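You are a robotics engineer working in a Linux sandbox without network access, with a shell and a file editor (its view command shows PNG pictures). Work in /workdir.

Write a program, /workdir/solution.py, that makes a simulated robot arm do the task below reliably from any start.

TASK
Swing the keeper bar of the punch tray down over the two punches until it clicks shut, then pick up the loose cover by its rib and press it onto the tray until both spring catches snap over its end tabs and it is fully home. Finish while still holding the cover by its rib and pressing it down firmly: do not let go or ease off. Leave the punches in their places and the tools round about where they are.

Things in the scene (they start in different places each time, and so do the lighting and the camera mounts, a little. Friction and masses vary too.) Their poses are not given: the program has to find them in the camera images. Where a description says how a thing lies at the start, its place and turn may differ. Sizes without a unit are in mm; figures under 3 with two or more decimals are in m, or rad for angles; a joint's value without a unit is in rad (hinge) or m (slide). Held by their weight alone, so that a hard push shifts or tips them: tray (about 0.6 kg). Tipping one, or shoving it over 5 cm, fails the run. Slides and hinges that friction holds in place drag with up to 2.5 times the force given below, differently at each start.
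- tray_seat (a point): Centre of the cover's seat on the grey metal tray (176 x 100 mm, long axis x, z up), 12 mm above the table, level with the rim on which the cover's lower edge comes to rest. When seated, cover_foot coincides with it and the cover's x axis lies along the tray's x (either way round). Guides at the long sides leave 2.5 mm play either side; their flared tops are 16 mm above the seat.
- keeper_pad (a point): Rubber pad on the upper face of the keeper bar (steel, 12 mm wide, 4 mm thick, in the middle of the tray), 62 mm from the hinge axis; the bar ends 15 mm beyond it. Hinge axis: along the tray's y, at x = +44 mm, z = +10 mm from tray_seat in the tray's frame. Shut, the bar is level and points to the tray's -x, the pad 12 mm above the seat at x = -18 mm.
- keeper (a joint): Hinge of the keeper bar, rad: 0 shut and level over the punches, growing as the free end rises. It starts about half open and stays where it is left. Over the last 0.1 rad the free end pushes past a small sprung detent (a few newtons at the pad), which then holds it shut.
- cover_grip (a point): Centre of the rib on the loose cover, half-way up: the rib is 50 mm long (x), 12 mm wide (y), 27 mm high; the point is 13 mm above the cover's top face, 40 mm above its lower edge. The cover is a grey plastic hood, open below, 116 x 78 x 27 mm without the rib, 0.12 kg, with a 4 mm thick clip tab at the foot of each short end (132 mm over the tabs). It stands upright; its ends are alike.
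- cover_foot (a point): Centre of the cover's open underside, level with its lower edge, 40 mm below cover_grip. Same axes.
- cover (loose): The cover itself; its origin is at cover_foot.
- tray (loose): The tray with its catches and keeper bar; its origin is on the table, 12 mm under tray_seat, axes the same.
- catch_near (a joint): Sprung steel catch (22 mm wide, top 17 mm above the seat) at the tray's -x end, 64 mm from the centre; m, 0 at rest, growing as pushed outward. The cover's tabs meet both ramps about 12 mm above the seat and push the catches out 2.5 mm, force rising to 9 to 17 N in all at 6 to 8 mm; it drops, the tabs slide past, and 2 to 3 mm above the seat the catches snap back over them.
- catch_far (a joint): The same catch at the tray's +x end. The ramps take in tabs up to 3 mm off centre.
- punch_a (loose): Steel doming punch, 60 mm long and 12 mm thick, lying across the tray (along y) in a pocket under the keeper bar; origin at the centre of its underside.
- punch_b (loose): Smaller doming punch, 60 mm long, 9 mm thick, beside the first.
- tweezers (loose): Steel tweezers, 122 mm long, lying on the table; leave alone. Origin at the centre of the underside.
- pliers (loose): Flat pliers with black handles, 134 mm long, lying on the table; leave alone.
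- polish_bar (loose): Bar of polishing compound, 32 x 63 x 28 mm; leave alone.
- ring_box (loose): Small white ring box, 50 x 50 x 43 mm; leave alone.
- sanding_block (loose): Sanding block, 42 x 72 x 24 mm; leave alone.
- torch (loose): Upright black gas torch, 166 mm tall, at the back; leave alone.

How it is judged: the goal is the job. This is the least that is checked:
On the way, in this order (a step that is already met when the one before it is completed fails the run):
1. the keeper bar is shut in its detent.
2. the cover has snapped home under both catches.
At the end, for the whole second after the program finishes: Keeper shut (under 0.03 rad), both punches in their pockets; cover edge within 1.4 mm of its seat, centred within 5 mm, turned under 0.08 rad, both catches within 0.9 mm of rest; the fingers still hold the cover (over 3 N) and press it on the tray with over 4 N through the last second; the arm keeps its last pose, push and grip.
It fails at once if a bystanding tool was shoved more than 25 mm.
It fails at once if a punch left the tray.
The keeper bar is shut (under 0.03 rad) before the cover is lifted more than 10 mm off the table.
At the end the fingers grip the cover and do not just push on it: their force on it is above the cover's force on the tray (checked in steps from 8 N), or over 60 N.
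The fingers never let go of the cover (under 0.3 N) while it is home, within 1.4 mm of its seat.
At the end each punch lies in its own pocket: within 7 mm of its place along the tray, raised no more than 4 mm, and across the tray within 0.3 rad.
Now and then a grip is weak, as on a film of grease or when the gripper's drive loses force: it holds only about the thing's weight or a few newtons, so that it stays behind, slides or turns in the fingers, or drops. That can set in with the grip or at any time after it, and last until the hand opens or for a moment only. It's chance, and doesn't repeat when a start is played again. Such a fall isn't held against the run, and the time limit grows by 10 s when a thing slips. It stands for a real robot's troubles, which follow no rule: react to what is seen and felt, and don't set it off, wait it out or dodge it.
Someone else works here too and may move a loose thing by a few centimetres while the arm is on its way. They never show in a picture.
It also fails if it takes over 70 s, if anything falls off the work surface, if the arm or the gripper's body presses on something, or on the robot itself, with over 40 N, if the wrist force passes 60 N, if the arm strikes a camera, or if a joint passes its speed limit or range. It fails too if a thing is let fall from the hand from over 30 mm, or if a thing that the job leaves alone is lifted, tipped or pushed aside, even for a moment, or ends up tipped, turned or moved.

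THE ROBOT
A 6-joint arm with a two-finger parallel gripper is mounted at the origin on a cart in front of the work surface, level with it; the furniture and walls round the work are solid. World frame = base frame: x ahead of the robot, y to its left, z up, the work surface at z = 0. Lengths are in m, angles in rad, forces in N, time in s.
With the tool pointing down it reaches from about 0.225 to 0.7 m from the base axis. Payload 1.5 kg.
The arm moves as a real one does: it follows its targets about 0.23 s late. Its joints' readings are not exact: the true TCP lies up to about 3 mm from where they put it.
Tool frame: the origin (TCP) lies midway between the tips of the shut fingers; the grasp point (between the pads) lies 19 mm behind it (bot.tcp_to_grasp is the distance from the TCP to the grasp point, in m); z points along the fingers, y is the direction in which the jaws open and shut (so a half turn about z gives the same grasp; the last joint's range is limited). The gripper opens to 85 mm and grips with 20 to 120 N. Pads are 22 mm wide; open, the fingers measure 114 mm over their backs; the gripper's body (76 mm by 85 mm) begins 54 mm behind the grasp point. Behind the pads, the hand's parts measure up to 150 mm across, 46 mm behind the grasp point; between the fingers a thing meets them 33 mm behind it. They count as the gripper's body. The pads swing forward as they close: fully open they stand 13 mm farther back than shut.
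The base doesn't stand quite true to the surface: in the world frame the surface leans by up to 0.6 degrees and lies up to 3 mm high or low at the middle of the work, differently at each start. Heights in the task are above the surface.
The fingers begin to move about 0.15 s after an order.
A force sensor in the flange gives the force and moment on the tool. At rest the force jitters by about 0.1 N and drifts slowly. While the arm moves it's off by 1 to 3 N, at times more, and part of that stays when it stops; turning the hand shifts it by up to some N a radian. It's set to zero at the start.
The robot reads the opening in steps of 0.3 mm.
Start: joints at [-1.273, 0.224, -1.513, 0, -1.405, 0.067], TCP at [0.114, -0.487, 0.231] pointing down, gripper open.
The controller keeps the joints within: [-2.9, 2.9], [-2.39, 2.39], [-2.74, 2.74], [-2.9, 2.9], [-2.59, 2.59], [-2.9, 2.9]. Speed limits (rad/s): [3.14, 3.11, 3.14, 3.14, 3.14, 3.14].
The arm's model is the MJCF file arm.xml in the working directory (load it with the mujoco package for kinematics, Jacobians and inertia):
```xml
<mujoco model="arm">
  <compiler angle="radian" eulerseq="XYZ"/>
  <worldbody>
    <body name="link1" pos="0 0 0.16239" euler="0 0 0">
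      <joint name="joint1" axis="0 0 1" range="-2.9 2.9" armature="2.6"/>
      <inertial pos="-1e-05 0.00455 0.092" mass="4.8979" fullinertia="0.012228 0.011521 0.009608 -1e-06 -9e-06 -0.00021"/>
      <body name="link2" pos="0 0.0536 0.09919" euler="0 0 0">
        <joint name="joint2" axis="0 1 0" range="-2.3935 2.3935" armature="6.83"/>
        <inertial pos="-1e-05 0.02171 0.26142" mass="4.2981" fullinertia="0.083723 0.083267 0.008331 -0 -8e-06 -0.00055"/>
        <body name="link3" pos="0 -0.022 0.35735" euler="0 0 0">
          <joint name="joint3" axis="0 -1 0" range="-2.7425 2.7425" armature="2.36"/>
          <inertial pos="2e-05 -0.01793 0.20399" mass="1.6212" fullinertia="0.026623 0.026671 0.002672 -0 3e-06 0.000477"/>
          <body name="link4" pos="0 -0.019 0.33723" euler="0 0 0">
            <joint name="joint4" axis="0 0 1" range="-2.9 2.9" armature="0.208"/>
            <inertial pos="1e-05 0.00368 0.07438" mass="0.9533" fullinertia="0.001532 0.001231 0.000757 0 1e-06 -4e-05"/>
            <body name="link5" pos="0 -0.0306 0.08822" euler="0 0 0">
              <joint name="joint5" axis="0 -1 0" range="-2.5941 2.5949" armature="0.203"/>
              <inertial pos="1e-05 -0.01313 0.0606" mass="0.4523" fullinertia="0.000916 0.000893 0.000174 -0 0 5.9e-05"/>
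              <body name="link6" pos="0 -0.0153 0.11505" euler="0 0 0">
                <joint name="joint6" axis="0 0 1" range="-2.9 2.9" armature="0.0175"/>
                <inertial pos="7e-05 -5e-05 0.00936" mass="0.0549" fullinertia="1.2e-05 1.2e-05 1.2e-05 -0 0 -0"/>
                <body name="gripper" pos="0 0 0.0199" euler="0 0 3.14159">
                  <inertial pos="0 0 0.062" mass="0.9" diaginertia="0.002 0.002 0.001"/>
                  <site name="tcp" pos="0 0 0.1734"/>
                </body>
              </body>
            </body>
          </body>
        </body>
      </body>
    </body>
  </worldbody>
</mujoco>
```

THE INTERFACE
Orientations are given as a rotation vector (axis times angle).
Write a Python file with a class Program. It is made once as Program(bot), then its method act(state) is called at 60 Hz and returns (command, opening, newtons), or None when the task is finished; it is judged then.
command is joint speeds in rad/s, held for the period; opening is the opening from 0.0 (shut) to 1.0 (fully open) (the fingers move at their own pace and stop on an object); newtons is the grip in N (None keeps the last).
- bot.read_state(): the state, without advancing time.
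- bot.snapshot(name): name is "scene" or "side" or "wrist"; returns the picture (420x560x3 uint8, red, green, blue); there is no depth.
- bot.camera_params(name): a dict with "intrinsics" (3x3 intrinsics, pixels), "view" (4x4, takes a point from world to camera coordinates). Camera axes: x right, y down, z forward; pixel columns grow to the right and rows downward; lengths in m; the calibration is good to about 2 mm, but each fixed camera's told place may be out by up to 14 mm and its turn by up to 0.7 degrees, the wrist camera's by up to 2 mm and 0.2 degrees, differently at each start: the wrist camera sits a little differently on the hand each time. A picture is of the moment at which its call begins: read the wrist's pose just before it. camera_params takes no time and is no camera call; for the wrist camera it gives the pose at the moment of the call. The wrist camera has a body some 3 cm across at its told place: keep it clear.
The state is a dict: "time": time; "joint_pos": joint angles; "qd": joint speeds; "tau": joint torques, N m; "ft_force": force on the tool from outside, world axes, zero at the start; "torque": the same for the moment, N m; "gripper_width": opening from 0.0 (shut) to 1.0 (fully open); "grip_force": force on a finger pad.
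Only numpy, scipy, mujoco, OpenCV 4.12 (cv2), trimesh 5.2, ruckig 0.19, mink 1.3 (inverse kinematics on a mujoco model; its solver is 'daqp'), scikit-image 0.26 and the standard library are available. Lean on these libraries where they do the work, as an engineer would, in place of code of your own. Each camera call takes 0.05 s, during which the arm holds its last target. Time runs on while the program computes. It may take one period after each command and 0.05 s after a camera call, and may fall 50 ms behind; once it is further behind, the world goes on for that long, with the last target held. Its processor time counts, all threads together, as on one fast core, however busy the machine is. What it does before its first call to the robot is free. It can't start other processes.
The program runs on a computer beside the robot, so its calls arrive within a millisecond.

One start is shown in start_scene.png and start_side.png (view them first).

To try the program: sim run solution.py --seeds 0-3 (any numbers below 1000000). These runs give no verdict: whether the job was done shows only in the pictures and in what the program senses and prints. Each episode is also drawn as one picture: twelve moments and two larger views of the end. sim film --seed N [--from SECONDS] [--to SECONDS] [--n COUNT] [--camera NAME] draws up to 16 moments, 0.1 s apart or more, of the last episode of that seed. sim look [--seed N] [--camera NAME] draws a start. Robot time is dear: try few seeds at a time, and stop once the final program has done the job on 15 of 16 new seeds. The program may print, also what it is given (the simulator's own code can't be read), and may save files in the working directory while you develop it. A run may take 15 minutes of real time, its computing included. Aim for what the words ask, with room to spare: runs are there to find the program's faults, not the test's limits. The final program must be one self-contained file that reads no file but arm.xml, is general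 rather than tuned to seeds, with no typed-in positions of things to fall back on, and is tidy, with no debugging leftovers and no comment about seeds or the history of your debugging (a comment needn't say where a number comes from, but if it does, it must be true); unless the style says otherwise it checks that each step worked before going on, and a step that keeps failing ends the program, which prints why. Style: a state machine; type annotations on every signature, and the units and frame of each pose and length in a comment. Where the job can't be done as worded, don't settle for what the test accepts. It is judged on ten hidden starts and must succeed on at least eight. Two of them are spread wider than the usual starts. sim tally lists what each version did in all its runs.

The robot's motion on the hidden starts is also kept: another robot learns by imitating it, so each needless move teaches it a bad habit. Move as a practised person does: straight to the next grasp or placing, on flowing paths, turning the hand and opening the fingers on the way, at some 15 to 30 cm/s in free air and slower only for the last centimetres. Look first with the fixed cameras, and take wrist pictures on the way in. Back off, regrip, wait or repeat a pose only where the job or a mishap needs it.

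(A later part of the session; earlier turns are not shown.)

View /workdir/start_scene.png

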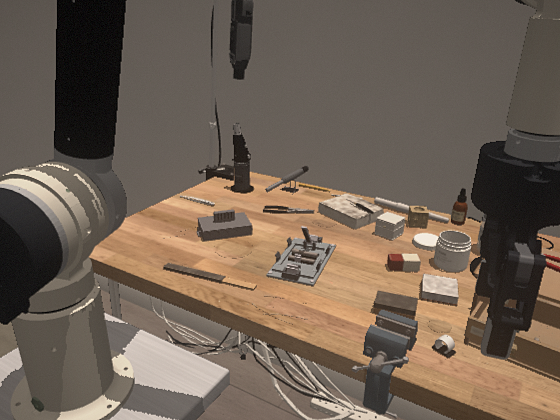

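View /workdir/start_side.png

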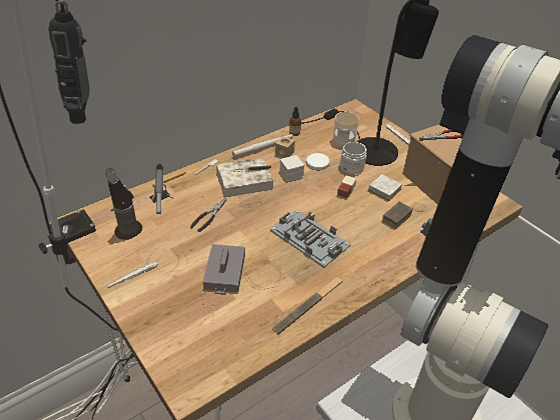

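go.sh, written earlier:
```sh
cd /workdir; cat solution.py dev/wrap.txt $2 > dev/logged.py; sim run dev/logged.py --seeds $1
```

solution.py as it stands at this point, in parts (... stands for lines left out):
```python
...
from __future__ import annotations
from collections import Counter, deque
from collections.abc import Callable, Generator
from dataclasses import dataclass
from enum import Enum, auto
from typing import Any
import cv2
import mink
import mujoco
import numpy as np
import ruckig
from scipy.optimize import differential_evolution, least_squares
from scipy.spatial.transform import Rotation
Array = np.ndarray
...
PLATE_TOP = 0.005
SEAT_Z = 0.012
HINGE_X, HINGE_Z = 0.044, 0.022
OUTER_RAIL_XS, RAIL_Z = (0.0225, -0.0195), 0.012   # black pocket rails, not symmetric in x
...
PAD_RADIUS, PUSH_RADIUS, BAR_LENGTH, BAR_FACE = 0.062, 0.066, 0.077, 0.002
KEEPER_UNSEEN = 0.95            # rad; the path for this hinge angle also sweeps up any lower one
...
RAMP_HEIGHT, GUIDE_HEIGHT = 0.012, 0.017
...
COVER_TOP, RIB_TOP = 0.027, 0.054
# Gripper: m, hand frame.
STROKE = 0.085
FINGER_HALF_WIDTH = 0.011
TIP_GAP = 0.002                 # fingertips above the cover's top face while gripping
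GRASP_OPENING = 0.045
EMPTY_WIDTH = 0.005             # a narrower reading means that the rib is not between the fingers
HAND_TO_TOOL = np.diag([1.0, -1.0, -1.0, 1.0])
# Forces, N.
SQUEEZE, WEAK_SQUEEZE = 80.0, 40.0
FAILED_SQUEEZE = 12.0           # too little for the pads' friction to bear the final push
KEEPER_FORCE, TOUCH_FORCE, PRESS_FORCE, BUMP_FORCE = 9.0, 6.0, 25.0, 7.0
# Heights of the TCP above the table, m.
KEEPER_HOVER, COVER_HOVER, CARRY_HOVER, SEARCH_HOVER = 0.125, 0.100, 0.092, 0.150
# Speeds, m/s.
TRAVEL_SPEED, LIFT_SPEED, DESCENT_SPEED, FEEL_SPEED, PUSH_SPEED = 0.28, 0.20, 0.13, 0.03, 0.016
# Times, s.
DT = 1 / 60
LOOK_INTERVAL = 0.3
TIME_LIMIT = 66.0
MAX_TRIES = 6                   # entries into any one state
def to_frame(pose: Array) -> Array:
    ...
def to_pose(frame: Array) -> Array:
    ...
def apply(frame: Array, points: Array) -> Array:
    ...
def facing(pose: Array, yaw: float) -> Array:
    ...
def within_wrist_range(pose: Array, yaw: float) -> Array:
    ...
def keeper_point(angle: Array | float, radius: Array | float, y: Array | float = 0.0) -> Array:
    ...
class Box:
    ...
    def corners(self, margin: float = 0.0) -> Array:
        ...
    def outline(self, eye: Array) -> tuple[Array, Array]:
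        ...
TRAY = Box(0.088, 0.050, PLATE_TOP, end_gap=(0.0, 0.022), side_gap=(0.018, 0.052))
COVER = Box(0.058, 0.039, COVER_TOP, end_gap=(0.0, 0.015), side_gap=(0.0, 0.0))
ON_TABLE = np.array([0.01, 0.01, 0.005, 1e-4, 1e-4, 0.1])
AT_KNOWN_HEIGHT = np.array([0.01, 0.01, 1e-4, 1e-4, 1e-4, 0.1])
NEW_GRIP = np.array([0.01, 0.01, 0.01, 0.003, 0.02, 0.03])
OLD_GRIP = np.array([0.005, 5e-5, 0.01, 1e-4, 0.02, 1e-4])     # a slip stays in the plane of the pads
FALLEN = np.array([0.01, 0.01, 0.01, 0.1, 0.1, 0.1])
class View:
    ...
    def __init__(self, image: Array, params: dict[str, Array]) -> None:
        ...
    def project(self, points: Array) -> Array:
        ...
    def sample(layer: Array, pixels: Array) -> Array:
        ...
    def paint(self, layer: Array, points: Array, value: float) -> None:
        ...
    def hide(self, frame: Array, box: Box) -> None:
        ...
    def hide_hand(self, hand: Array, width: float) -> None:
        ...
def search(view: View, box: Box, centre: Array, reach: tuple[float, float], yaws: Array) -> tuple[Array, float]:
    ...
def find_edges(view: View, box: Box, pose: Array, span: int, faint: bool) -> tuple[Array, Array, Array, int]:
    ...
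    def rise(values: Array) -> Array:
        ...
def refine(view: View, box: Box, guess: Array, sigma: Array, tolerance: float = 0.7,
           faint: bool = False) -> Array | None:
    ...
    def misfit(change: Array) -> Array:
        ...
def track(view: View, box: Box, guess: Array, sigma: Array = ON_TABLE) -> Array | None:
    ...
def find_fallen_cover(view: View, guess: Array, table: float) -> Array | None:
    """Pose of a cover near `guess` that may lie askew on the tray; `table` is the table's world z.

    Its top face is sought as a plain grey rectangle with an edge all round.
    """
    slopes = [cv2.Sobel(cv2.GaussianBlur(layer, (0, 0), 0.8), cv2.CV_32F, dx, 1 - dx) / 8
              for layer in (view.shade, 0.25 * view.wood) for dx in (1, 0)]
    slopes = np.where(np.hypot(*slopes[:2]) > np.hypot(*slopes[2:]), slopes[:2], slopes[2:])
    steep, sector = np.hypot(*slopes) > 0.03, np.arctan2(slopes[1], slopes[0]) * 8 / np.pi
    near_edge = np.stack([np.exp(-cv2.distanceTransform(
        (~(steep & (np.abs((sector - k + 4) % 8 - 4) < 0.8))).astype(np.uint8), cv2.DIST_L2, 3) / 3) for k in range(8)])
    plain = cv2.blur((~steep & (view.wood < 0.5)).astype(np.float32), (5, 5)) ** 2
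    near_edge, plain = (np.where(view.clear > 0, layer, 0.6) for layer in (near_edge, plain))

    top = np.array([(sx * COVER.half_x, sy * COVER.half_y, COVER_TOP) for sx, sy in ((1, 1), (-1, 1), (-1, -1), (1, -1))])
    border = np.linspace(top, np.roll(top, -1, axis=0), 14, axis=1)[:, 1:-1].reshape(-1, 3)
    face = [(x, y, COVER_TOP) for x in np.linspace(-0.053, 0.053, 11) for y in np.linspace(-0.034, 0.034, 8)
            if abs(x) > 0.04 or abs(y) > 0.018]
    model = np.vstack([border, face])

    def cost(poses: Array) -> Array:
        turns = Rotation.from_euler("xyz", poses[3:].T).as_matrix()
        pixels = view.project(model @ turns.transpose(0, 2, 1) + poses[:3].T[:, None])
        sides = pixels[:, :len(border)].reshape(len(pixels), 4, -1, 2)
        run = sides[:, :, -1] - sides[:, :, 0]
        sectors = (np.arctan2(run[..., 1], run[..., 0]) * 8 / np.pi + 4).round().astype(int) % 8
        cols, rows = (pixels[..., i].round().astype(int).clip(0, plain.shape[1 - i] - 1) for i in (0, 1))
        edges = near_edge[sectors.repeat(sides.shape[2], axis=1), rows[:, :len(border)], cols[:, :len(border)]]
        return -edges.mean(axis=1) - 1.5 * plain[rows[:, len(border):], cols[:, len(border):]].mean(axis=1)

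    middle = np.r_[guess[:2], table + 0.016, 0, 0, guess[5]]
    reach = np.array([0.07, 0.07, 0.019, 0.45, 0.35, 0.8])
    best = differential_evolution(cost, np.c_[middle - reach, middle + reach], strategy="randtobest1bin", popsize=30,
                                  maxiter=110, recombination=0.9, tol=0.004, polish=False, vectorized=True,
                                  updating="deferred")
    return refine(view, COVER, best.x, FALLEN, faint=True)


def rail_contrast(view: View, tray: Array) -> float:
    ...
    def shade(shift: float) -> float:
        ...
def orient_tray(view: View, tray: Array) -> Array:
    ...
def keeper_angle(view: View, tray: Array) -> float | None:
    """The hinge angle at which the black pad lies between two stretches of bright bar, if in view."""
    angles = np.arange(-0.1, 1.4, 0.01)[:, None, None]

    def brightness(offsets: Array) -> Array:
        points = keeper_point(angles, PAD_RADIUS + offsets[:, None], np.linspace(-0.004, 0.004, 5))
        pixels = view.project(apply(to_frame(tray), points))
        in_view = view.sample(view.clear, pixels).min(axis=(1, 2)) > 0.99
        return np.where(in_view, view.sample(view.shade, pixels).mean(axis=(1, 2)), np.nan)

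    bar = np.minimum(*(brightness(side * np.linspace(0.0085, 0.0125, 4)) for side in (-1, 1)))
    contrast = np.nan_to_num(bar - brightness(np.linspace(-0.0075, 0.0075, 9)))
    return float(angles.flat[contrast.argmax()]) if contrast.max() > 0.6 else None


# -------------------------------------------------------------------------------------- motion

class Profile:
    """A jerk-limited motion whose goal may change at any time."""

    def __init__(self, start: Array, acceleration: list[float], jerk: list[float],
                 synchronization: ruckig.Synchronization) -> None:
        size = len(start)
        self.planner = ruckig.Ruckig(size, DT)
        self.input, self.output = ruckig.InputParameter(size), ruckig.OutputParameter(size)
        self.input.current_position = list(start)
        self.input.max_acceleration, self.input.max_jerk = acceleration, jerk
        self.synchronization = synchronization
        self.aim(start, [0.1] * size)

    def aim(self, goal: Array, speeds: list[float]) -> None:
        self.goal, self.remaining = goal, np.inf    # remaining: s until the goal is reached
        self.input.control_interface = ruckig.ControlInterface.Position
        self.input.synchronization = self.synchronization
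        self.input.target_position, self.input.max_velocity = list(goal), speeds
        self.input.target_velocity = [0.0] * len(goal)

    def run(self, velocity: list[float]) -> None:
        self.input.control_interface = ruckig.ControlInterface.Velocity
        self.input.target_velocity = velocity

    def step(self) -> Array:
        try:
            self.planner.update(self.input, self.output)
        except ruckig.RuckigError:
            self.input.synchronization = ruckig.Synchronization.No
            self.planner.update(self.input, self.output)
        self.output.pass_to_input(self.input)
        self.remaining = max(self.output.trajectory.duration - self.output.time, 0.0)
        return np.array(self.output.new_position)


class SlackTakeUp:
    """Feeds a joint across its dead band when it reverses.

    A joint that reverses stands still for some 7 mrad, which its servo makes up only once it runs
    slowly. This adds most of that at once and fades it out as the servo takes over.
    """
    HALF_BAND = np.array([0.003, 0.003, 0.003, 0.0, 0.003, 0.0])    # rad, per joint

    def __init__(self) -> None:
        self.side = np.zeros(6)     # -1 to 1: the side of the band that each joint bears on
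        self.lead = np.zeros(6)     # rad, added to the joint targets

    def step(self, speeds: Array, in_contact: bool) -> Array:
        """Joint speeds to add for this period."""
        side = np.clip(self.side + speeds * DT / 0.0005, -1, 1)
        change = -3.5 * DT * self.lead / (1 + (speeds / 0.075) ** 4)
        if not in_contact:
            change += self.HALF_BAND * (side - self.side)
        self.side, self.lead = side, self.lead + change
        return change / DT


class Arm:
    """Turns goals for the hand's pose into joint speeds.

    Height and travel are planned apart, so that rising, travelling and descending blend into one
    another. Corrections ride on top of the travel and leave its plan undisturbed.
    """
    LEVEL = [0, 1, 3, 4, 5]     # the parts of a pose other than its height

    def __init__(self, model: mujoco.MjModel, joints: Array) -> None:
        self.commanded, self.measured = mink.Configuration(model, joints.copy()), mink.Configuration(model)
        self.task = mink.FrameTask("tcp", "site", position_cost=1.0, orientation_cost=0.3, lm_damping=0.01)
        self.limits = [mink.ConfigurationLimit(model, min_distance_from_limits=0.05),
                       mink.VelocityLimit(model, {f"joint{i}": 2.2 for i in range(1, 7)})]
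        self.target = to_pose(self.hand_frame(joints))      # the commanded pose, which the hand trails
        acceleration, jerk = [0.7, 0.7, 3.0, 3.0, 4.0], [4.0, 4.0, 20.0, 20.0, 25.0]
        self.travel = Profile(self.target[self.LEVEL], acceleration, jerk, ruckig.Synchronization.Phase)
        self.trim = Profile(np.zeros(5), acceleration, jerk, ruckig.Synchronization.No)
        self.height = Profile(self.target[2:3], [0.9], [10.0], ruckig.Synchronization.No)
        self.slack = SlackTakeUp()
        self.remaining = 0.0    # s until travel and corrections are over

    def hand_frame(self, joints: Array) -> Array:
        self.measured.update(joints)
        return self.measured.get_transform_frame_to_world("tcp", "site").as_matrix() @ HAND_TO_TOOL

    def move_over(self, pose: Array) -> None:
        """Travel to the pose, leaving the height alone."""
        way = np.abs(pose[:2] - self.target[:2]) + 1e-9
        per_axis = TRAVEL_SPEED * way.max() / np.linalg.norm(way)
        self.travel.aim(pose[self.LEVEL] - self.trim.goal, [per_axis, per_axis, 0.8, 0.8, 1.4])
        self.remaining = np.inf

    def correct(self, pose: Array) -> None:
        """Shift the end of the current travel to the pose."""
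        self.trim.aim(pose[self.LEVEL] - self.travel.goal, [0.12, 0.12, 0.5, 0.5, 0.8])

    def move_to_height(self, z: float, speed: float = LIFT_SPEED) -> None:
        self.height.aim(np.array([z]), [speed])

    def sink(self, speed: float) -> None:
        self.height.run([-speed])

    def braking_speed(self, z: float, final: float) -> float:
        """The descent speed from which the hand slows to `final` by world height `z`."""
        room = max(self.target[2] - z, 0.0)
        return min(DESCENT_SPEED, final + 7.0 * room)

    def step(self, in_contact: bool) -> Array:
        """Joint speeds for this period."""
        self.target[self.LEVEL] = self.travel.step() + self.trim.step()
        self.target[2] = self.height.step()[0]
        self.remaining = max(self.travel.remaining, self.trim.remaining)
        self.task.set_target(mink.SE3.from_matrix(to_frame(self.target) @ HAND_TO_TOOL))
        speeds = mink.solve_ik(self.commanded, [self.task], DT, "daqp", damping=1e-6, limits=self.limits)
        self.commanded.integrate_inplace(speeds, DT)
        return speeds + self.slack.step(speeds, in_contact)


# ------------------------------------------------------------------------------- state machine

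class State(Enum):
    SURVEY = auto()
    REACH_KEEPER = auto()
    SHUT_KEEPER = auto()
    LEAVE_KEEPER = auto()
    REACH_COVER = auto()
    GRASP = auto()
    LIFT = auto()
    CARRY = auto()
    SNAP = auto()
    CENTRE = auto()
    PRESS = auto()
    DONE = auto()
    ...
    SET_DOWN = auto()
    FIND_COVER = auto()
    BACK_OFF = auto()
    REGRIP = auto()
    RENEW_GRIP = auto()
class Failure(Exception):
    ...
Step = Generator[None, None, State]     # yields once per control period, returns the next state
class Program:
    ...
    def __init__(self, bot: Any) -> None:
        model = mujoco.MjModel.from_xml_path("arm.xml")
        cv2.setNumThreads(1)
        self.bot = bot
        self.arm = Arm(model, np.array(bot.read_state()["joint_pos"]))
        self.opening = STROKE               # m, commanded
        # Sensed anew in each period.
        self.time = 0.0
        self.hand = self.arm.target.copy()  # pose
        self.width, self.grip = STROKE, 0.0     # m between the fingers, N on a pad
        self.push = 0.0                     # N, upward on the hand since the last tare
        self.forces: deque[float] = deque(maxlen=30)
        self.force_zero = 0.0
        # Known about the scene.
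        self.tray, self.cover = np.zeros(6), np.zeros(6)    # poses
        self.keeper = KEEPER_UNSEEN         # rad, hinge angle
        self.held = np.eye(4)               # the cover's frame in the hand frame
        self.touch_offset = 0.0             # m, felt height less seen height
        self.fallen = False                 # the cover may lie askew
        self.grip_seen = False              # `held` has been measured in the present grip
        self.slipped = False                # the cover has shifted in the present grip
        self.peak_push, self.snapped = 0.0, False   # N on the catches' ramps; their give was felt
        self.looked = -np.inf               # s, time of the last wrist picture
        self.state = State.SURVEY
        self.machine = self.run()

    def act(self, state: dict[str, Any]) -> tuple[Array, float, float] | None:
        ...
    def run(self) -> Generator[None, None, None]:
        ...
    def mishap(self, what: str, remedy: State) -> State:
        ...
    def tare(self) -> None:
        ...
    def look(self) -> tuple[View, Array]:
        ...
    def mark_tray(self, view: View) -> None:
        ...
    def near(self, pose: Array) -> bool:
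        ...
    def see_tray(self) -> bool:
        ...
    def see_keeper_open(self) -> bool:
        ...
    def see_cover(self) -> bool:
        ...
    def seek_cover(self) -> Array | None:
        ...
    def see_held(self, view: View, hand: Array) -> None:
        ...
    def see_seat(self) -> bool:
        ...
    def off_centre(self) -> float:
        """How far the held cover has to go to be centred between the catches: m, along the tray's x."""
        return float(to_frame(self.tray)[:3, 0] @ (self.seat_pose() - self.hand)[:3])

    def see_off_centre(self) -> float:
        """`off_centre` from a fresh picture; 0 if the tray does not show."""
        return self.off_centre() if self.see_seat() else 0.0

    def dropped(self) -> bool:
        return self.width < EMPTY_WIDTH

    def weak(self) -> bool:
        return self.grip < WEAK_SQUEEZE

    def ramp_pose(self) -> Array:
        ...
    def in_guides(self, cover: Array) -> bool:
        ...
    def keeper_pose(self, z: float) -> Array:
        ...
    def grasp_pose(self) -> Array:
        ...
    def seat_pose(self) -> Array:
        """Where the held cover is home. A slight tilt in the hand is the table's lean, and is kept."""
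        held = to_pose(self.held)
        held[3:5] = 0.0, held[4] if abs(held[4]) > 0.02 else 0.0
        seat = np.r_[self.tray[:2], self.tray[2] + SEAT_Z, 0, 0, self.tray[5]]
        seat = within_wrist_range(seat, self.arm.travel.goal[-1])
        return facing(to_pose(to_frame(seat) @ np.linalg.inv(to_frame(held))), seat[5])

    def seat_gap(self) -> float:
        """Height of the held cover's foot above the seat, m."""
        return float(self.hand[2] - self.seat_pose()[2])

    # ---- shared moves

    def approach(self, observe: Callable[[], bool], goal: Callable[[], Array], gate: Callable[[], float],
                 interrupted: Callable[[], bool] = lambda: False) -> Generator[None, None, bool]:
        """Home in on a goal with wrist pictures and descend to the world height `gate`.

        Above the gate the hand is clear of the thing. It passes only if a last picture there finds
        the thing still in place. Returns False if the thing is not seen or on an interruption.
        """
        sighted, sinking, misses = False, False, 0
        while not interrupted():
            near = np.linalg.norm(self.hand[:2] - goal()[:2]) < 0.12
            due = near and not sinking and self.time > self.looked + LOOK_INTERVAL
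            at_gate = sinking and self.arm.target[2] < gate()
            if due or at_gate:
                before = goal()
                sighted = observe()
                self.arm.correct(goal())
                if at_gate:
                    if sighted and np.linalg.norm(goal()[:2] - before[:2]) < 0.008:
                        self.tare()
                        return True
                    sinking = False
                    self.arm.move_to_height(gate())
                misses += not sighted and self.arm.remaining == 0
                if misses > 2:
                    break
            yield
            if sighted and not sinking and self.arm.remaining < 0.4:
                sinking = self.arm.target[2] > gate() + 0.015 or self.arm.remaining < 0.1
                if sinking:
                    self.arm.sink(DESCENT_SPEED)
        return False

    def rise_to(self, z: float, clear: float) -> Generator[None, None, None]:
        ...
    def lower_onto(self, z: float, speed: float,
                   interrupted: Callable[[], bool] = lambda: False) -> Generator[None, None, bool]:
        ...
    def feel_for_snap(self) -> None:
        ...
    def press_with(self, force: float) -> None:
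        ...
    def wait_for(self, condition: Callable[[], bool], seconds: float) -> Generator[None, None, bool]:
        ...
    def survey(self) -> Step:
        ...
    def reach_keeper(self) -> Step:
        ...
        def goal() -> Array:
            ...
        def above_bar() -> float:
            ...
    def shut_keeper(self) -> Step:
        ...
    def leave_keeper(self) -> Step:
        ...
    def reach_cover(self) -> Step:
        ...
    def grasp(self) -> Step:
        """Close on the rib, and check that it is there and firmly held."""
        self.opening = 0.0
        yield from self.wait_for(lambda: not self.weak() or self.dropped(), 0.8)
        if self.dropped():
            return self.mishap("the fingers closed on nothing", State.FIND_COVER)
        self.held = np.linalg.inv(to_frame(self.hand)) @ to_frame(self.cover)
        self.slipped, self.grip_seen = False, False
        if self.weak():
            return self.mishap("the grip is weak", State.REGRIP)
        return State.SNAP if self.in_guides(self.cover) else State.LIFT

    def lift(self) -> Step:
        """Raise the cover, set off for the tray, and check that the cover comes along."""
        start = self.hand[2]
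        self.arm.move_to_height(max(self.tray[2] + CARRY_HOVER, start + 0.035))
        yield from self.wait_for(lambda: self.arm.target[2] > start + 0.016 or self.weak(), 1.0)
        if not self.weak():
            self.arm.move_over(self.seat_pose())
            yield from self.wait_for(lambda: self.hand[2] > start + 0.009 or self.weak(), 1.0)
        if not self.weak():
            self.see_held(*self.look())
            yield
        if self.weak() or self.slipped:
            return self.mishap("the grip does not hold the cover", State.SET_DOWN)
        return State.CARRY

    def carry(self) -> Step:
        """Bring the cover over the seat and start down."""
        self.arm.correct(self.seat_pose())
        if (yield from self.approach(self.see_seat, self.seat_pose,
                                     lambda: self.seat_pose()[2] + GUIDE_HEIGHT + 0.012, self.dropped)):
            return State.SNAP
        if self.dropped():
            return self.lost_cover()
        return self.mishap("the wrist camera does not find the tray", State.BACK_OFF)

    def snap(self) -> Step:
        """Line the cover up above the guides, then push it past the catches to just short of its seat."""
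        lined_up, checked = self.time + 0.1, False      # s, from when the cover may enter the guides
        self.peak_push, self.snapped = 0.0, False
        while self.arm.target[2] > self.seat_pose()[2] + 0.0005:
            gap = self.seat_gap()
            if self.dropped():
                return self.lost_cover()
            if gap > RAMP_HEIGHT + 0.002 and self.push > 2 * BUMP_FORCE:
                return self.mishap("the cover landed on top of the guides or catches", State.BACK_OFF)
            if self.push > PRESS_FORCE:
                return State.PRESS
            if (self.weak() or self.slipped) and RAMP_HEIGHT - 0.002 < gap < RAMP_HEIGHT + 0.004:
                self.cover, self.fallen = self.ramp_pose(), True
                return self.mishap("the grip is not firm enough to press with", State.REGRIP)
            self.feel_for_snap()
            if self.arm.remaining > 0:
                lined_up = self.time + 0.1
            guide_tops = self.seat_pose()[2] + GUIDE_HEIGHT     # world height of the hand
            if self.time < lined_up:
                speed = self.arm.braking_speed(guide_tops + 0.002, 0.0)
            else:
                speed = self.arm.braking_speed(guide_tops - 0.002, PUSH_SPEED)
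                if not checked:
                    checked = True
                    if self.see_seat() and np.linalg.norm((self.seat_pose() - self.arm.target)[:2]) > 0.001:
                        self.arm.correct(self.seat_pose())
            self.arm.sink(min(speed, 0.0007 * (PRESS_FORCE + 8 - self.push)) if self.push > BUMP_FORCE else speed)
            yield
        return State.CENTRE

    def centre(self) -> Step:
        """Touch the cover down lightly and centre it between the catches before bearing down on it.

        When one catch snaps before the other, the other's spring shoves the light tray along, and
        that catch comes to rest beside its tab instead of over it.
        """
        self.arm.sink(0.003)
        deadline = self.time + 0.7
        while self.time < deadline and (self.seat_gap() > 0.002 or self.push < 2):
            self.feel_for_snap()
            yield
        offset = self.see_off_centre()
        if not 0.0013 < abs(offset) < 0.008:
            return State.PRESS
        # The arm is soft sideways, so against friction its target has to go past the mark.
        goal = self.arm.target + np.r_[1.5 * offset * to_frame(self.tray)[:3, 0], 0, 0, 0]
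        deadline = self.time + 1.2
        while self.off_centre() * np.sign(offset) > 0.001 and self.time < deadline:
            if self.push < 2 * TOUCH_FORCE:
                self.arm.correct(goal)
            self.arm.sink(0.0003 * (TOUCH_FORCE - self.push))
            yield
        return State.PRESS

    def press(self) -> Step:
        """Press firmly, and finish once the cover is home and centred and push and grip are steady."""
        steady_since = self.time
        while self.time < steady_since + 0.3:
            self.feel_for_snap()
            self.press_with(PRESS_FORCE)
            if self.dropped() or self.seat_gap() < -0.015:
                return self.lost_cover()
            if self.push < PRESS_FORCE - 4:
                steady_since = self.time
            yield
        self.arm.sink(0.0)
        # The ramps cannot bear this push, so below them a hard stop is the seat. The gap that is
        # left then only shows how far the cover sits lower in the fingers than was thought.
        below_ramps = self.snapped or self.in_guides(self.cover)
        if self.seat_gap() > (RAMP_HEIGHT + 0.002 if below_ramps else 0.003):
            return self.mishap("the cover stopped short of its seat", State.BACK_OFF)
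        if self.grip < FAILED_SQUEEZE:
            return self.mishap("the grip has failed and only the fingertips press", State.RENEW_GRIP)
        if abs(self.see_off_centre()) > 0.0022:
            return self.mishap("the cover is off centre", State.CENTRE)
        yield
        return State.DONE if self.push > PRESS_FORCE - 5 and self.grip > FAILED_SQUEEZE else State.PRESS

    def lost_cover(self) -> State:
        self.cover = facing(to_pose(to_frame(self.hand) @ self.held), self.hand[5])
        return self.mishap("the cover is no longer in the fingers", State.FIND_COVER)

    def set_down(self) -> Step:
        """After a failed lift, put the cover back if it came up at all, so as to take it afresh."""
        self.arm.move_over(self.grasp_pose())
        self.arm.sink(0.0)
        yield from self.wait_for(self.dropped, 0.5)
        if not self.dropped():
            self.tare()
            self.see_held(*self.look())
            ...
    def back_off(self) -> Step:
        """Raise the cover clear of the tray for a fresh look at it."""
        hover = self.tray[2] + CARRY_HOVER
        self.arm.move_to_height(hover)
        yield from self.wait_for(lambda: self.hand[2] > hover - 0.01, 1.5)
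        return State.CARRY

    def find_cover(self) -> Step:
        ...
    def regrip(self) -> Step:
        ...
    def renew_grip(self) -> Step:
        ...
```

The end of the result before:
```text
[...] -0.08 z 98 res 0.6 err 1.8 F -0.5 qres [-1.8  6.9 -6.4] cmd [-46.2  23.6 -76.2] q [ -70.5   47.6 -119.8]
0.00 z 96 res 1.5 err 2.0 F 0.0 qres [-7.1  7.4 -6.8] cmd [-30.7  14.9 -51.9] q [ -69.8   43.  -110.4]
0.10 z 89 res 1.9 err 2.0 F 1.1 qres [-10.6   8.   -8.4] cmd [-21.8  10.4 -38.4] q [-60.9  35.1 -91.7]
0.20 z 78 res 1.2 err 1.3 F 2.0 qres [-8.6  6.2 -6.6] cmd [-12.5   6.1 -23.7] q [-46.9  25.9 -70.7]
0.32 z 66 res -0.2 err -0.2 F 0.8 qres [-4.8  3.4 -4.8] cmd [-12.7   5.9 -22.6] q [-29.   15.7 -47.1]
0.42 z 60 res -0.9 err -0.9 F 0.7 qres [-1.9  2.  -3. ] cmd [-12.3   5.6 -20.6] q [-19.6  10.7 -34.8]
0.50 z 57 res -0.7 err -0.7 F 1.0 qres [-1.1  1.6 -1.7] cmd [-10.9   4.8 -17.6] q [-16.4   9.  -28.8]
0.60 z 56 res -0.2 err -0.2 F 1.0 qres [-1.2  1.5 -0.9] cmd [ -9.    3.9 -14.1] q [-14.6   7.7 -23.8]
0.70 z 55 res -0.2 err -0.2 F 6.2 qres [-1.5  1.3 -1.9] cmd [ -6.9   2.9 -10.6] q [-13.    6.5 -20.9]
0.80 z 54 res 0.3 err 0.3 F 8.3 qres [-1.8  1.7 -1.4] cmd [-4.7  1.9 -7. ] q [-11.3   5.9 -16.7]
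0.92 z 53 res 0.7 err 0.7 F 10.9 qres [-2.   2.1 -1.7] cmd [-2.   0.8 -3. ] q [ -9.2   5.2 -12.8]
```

```bash
cd /workdir && cp solution.py dev/v16.py && cat > dev/e20.py <<'E'
exec(open('dev/ed.py').read())
rep('''    top = np.array([(sx * COVER.half_x, sy * COVER.half_y, COVER_TOP) for sx, sy in ((1, 1), (-1, 1), (-1, -1), (1, -1))])
''','''    top = np.array([(1, 1, 1), (-1, 1, 1), (-1, -1, 1), (1, -1, 1)]) * (COVER.half_x, COVER.half_y, COVER_TOP)
''')
rep('''HAND_TO_TOOL = np''','''OUTWARD_YIELD = 0.001           # m that the arm gives way from its base as it bears down
HAND_TO_TOOL = np''')
rep("    CARRY = auto()\n","    CARRY = auto()\n    LINE_UP = auto()\n")
rep('''        self.peak_push, self.snapped = 0.0, False   # N on''','''        self.on_ramps = False               # the cover was taken up from between the guides
        self.peak_push, self.snapped = 0.0, False   # N on''')
rep('''    def seat_gap(self)''','''    def entry_pose(self) -> Array:
        """Where to aim so that the cover is over its seat once the arm bears down."""
        pose = self.seat_pose()
        pose[:2] *= 1 - OUTWARD_YIELD / np.linalg.norm(pose[:2])
        return pose

    def seat_gap(self)''')
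rep('''gate: Callable[[], float],
                 interrupted: Callable[[], bool] = lambda: False) -> Generator[None, None, bool]:
        """Home in on a goal with wrist pictures and descend to the world height `gate`.
''','''gate: Callable[[], float],
                 run_on: float = 0.03,
                 interrupted: Callable[[], bool] = lambda: False) -> Generator[None, None, bool]:
        """Home in on a goal with wrist pictures and descend through the world height `gate`.
''')
rep('''        the thing still in place. Returns False if the thing is not seen or on an interruption.
''','''        the thing still in place, and is then set to stop `run_on` m lower. Returns False if the
        thing is not seen or on an interruption.
''')
rep('''                    self.arm.sink(DESCENT_SPEED)
''','''                    self.arm.move_to_height(gate() - run_on, DESCENT_SPEED)
''')
rep('''        self.slipped, self.grip_seen = False, False
        if self.weak():
            return self.mishap("the grip is weak", State.REGRIP)
        return State.SNAP if self.in_guides(self.cover) else State.LIFT
''','''        self.slipped, self.grip_seen, self.on_ramps = False, False, self.in_guides(self.cover)
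        if self.weak():
            return self.mishap("the grip is weak", State.REGRIP)
        return State.SNAP if self.on_ramps else State.LIFT
''')
rep("            self.arm.move_over(self.seat_pose())\n","            self.arm.move_over(self.entry_pose())\n")
block("    def carry(self)","    def lost_cover(",'''    def carry(self) -> Step:
        """Bring the cover over the seat and down to just above the guides."""
        def gate() -> float:
            return self.seat_pose()[2] + GUIDE_HEIGHT + 0.012

        self.arm.correct(self.entry_pose())
        if (yield from self.approach(self.see_seat, self.entry_pose, gate, run_on=0.011, interrupted=self.dropped)):
            return State.LINE_UP
        if self.dropped():
            return self.lost_cover()
        return self.mishap("the wrist camera does not find the tray", State.BACK_OFF)

    def line_up(self) -> Step:
        """As the hand comes to rest, take a sharp picture and make sure that the tabs will meet the ramps."""
        yield from self.wait_for(lambda: self.arm.remaining == 0, 1.0)
        yield from self.wait_for(self.dropped, 0.12)
        if self.dropped():
            return self.lost_cover()
        self.see_seat()
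        entry = self.entry_pose()
        self.arm.correct(entry)
        if np.linalg.norm((entry - self.arm.target)[:2]) > 0.0015:
            yield from self.wait_for(lambda: np.linalg.norm((entry - self.hand)[:2]) < 0.0015, 1.0)
        return State.SNAP

    def snap(self) -> Step:
        """Push the cover past the catches to just short of its seat."""
        self.peak_push, self.snapped = 0.0, False
        while self.arm.target[2] > self.seat_pose()[2] + 0.0005:
            gap = self.seat_gap()
            if self.dropped():
                return self.lost_cover()
            if self.push > JAM_FORCE and gap > RAMP_HEIGHT and not self.on_ramps:
                return self.mishap("the cover landed on top of the guides or catches", State.BACK_OFF)
            if self.push > PRESS_FORCE:
                return State.PRESS
            if (self.weak() or self.slipped) and RAMP_HEIGHT - 0.002 < gap < RAMP_HEIGHT + 0.004:
                self.cover, self.fallen = self.ramp_pose(), True
                return self.mishap("the grip is not firm enough to press with", State.REGRIP)
            self.feel_for_snap()
            speed = self.arm.braking_speed(self.seat_pose()[2] + RAMP_HEIGHT + 0.002, PUSH_SPEED)
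            self.arm.sink(min(speed, 0.0007 * (PRESS_FORCE + 8 - self.push)) if self.push > BUMP_FORCE else speed)
            yield
        return State.CENTRE

    def centre(self) -> Step:
        """Touch the cover down lightly and centre it between the catches before bearing down on it.

        When one catch snaps before the other, the other's spring shoves the light tray along, and
        that catch comes to rest beside its tab instead of over it.
        """
        self.arm.sink(0.003)
        deadline = self.time + 0.7
        while self.time < deadline and self.push < PRESS_FORCE - 5 and (self.seat_gap() > 0.002 or self.push < 2):
            self.feel_for_snap()
            yield
        offset = self.see_off_centre()
        if not 0.0013 < abs(offset) < 0.008 or self.wedged():
            return State.PRESS
        # The arm is soft sideways, so against friction its target has to go past the mark.
        origin, way = self.arm.target.copy(), np.r_[offset * to_frame(self.tray)[:3, 0], 0, 0, 0]
        start = self.time
        while self.off_centre() * np.sign(offset) > 0.001 and self.time < start + 1.2:
            if self.push < 2 * TOUCH_FORCE:
                self.arm.correct(origin + way * max(1.5, 0.7 + 2.0 * (self.time - start)))
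            self.arm.sink(0.0003 * (TOUCH_FORCE - self.push))
            yield
        self.peak_push = 0.0
        return State.PRESS

    def press(self) -> Step:
        """Press firmly, and finish once the cover is home and centred and push and grip are steady."""
        steady_since = self.time
        while self.time < steady_since + 0.3:
            self.feel_for_snap()
            self.press_with(PRESS_FORCE)
            if self.dropped() or self.seat_gap() < -0.015:
                return self.lost_cover()
            if self.push < PRESS_FORCE - 4:
                steady_since = self.time
            yield
        self.arm.sink(0.0)
        offset = self.see_off_centre()
        # The ramps cannot bear this push, so below them a hard stop is the seat. The gap that is
        # left then only shows how far the cover sits lower in the fingers than was thought.
        below_ramps = self.snapped or self.on_ramps
        if self.wedged() or self.seat_gap() > (RAMP_HEIGHT + 0.002 if below_ramps else 0.004):
            return self.mishap("the cover stopped short of its seat", State.BACK_OFF)
        if self.grip < FAILED_SQUEEZE:
            return self.mishap("the grip has failed and only the fingertips press", State.RENEW_GRIP)
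        if abs(offset) > 0.0022:
            return self.mishap("the cover is off centre", State.CENTRE)
        yield
        return State.DONE if self.push > PRESS_FORCE - 5 and self.grip > FAILED_SQUEEZE else State.PRESS

''')
rep('''    def dropped(self)''','''    def wedged(self) -> bool:
        """Whether the cover is too high and too far off centre to be home: a tab lies on top of a catch."""
        return self.seat_gap() > 0.005 and abs(self.off_centre()) > 0.003 and not self.on_ramps

    def dropped(self)''')
rep("KEEPER_FORCE, TOUCH_FORCE, PRESS_FORCE, BUMP_FORCE = 9.0, 6.0, 25.0, 7.0\n","KEEPER_FORCE, TOUCH_FORCE, PRESS_FORCE = 9.0, 6.0, 25.0\nBUMP_FORCE, JAM_FORCE = 7.0, 13.0\n")
rep('''        hover = self.tray[2] + CARRY_HOVER
        self.arm.move_to_height(hover)
''','''        hover, self.on_ramps = self.tray[2] + CARRY_HOVER, False
        self.arm.move_to_height(hover)
''')
save()
E
python dev/e20.py && sh dev/go.sh 51,44 | grep -v "survey\| keeper True\| cover True"; cat dev/x_drop.tpl; cat dev/x_weak.txt
```

```text
seed 51: ran (13.7 s)
  peaks (forces smoothed over 0.04 s; joint_speed as a share of its limit): {'wrist_N': 22.84, 'joint_speed': 0.2}
  printed:
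      6.75 held -0.2 -0.7 -30.3 0.7 -3.2 -0.9
      7.42 seat True 567.4 -86.5 -0.6 -157.3
      7.83 seat True 567.4 -86.5 -0.6 -157.3
      8.13 seat True 566.9 -86.4 -0.1 -157.2
      9.85 seat True 564.2 -86.1 -0.1 -157.5
      9.85 off -2.6 F 2
      12.28 seat True 564.2 -86.1 -0.1 -157.5
      12.28 off -1.0 F 24
    Done after 12.3 s: the cover is home, pressed with 24 N.
      FINAL cover in tray 1.2 -0.2 11.2 0.4 -9.6 0.6 snapped True peak 23.7 01691658.pkl
    SURVEY 0.0, REACH_KEEPER 0.1, SHUT_KEEPER 2.9, LEAVE_KEEPER 3.9, REACH_COVER 4.5, GRASP 5.9, LIFT 6.3, CARRY 6.8, LINE_UP 7.8, SNAP 8.1, CENTRE 9.2, PRESS 11.1, DONE 12.3
      touch 0.7 gap -0.8 grip 82 xyerr 0.9 -0.3
seed 44: ran (24.38 s)
  peaks (forces smoothed over 0.04 s; joint_speed as a share of its limit): {'wrist_N': 29.04, 'joint_speed': 0.54}
  printed:
      7.53 held -0.7 -0.0 -27.5 1.3 4.4 -0.7
      8.18 seat False 472.5 173.5 -1.9 -28.8
      8.50 seat True 472.5 173.5 -1.9 -28.8
      8.87 seat True 472.5 173.8 -0.8 -30.5
      9.00 seat True 472.5 173.8 -0.8 -30.5
      10.28 seat True 467.6 173.5 -0.5 -30.0
      10.28 off -3.6 F 3
      12.28 seat True 468.2 173.9 -0.5 -27.5
      12.28 off 4.6 F 28
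    12.3 s: the cover is off centre; going to CENTRE.
      12.28 seat True 468.2 173.9 -0.5 -27.4
      12.28 off 4.6 F 28
      14.38 seat True 471.3 173.3 -0.4 -32.3
      14.38 off -3.3 F 24
    14.4 s: the cover is off centre; going to CENTRE.
      14.38 seat True 471.4 173.3 -0.4 -32.3
      14.38 off -3.3 F 24
      16.70 seat True 471.6 173.4 -0.4 -32.5
      16.70 off -3.4 F 29
    16.7 s: the cover is off centre; going to CENTRE.
      16.70 seat True 471.6 173.4 -0.4 -32.4
      16.70 off -3.4 F 29
      19.00 seat True 471.5 173.7 -0.5 -32.1
      19.00 off 4.6 F 28
    19.0 s: the cover is off centre; going to CENTRE.
      19.00 seat True 471.5 173.7 -0.5 -32.0
      19.00 off 4.6 F 28
      20.85 seat True 474.5 173.7 -0.4 -32.8
      20.85 off -3.4 F 26
    20.9 s: the cover is off centre; going to CENTRE.
      20.85 seat True 474.5 173.7 -0.4 -32.7
      20.85 off -3.4 F 26
      22.98 seat True 474.0 174.1 -0.5 -32.4
      22.98 off 4.7 F 28
    23.0 s: the cover is off centre; going to CENTRE.
    Gave up in CENTRE: this step has been tried 6 times.
      FINAL cover in tray -4.6 -1.6 11.6 1.9 2.5 -0.9 snapped True peak 27.8 01648448.pkl
    SURVEY 0.0, REACH_KEEPER 0.1, SHUT_KEEPER 3.6, LEAVE_KEEPER 4.6, REACH_COVER 5.3, GRASP 6.7, LIFT 7.1, CARRY 7.6, LINE_UP 8.9, SNAP 9.0, CENTRE 10.1, PRESS 11.5, CENTRE 12.3, PRESS 13.4, CENTRE 14.4, PRESS 15.6, CENTRE 16.7, PRESS 17.9, CENTRE 19.0, PRESS 20.1, CENTRE 20.9, PRESS 22.1, CENTRE 23.0
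      touch -0.9 gap -0.4 grip 83 xyerr -4.7 -1.4
seed 44 drawn, picture: /workdir/pics/film_44_44.png
seed 51 drawn, picture: /workdir/pics/film_44_51.png
2 run
_Q=Program
class Program(_Q):
    _t0=None
    def _pre(s,st):
        if s._t0 is not None and s._t0+.3<st['time'] and not getattr(s,'_over',0):
            if s.state.name in('CARRY','SNAP'): st=dict(st,gripper_width=0.)
            else: s._over=1
        return st
    def _post(s,c):
        if s._t0 is None and s.state.name in('CARRY','SNAP') and COND: s._t0=s.time; print('  INJECT',s.time)
        if s._t0 is not None and s.time<s._t0+.35: c=(c[0],.22,c[2])
        return c
_Q=Program
class Program(_Q):
    _on=False; _done=()
    def _pre(s,st):
        if s.state.name in('CARRY','PRESS') and s.state.name not in s._done and not s._on: s._on=True; s._done+=(s.state.name,); print('  FAKE WEAK',s.time)
        if s._on and st['gripper_width']*85>16: s._on=False
        return dict(st,grip_force=min(st['grip_force'],6.)) if s._on else st
    def _post(s,c): return (c[0],c[1],20.) if s._on else c
```

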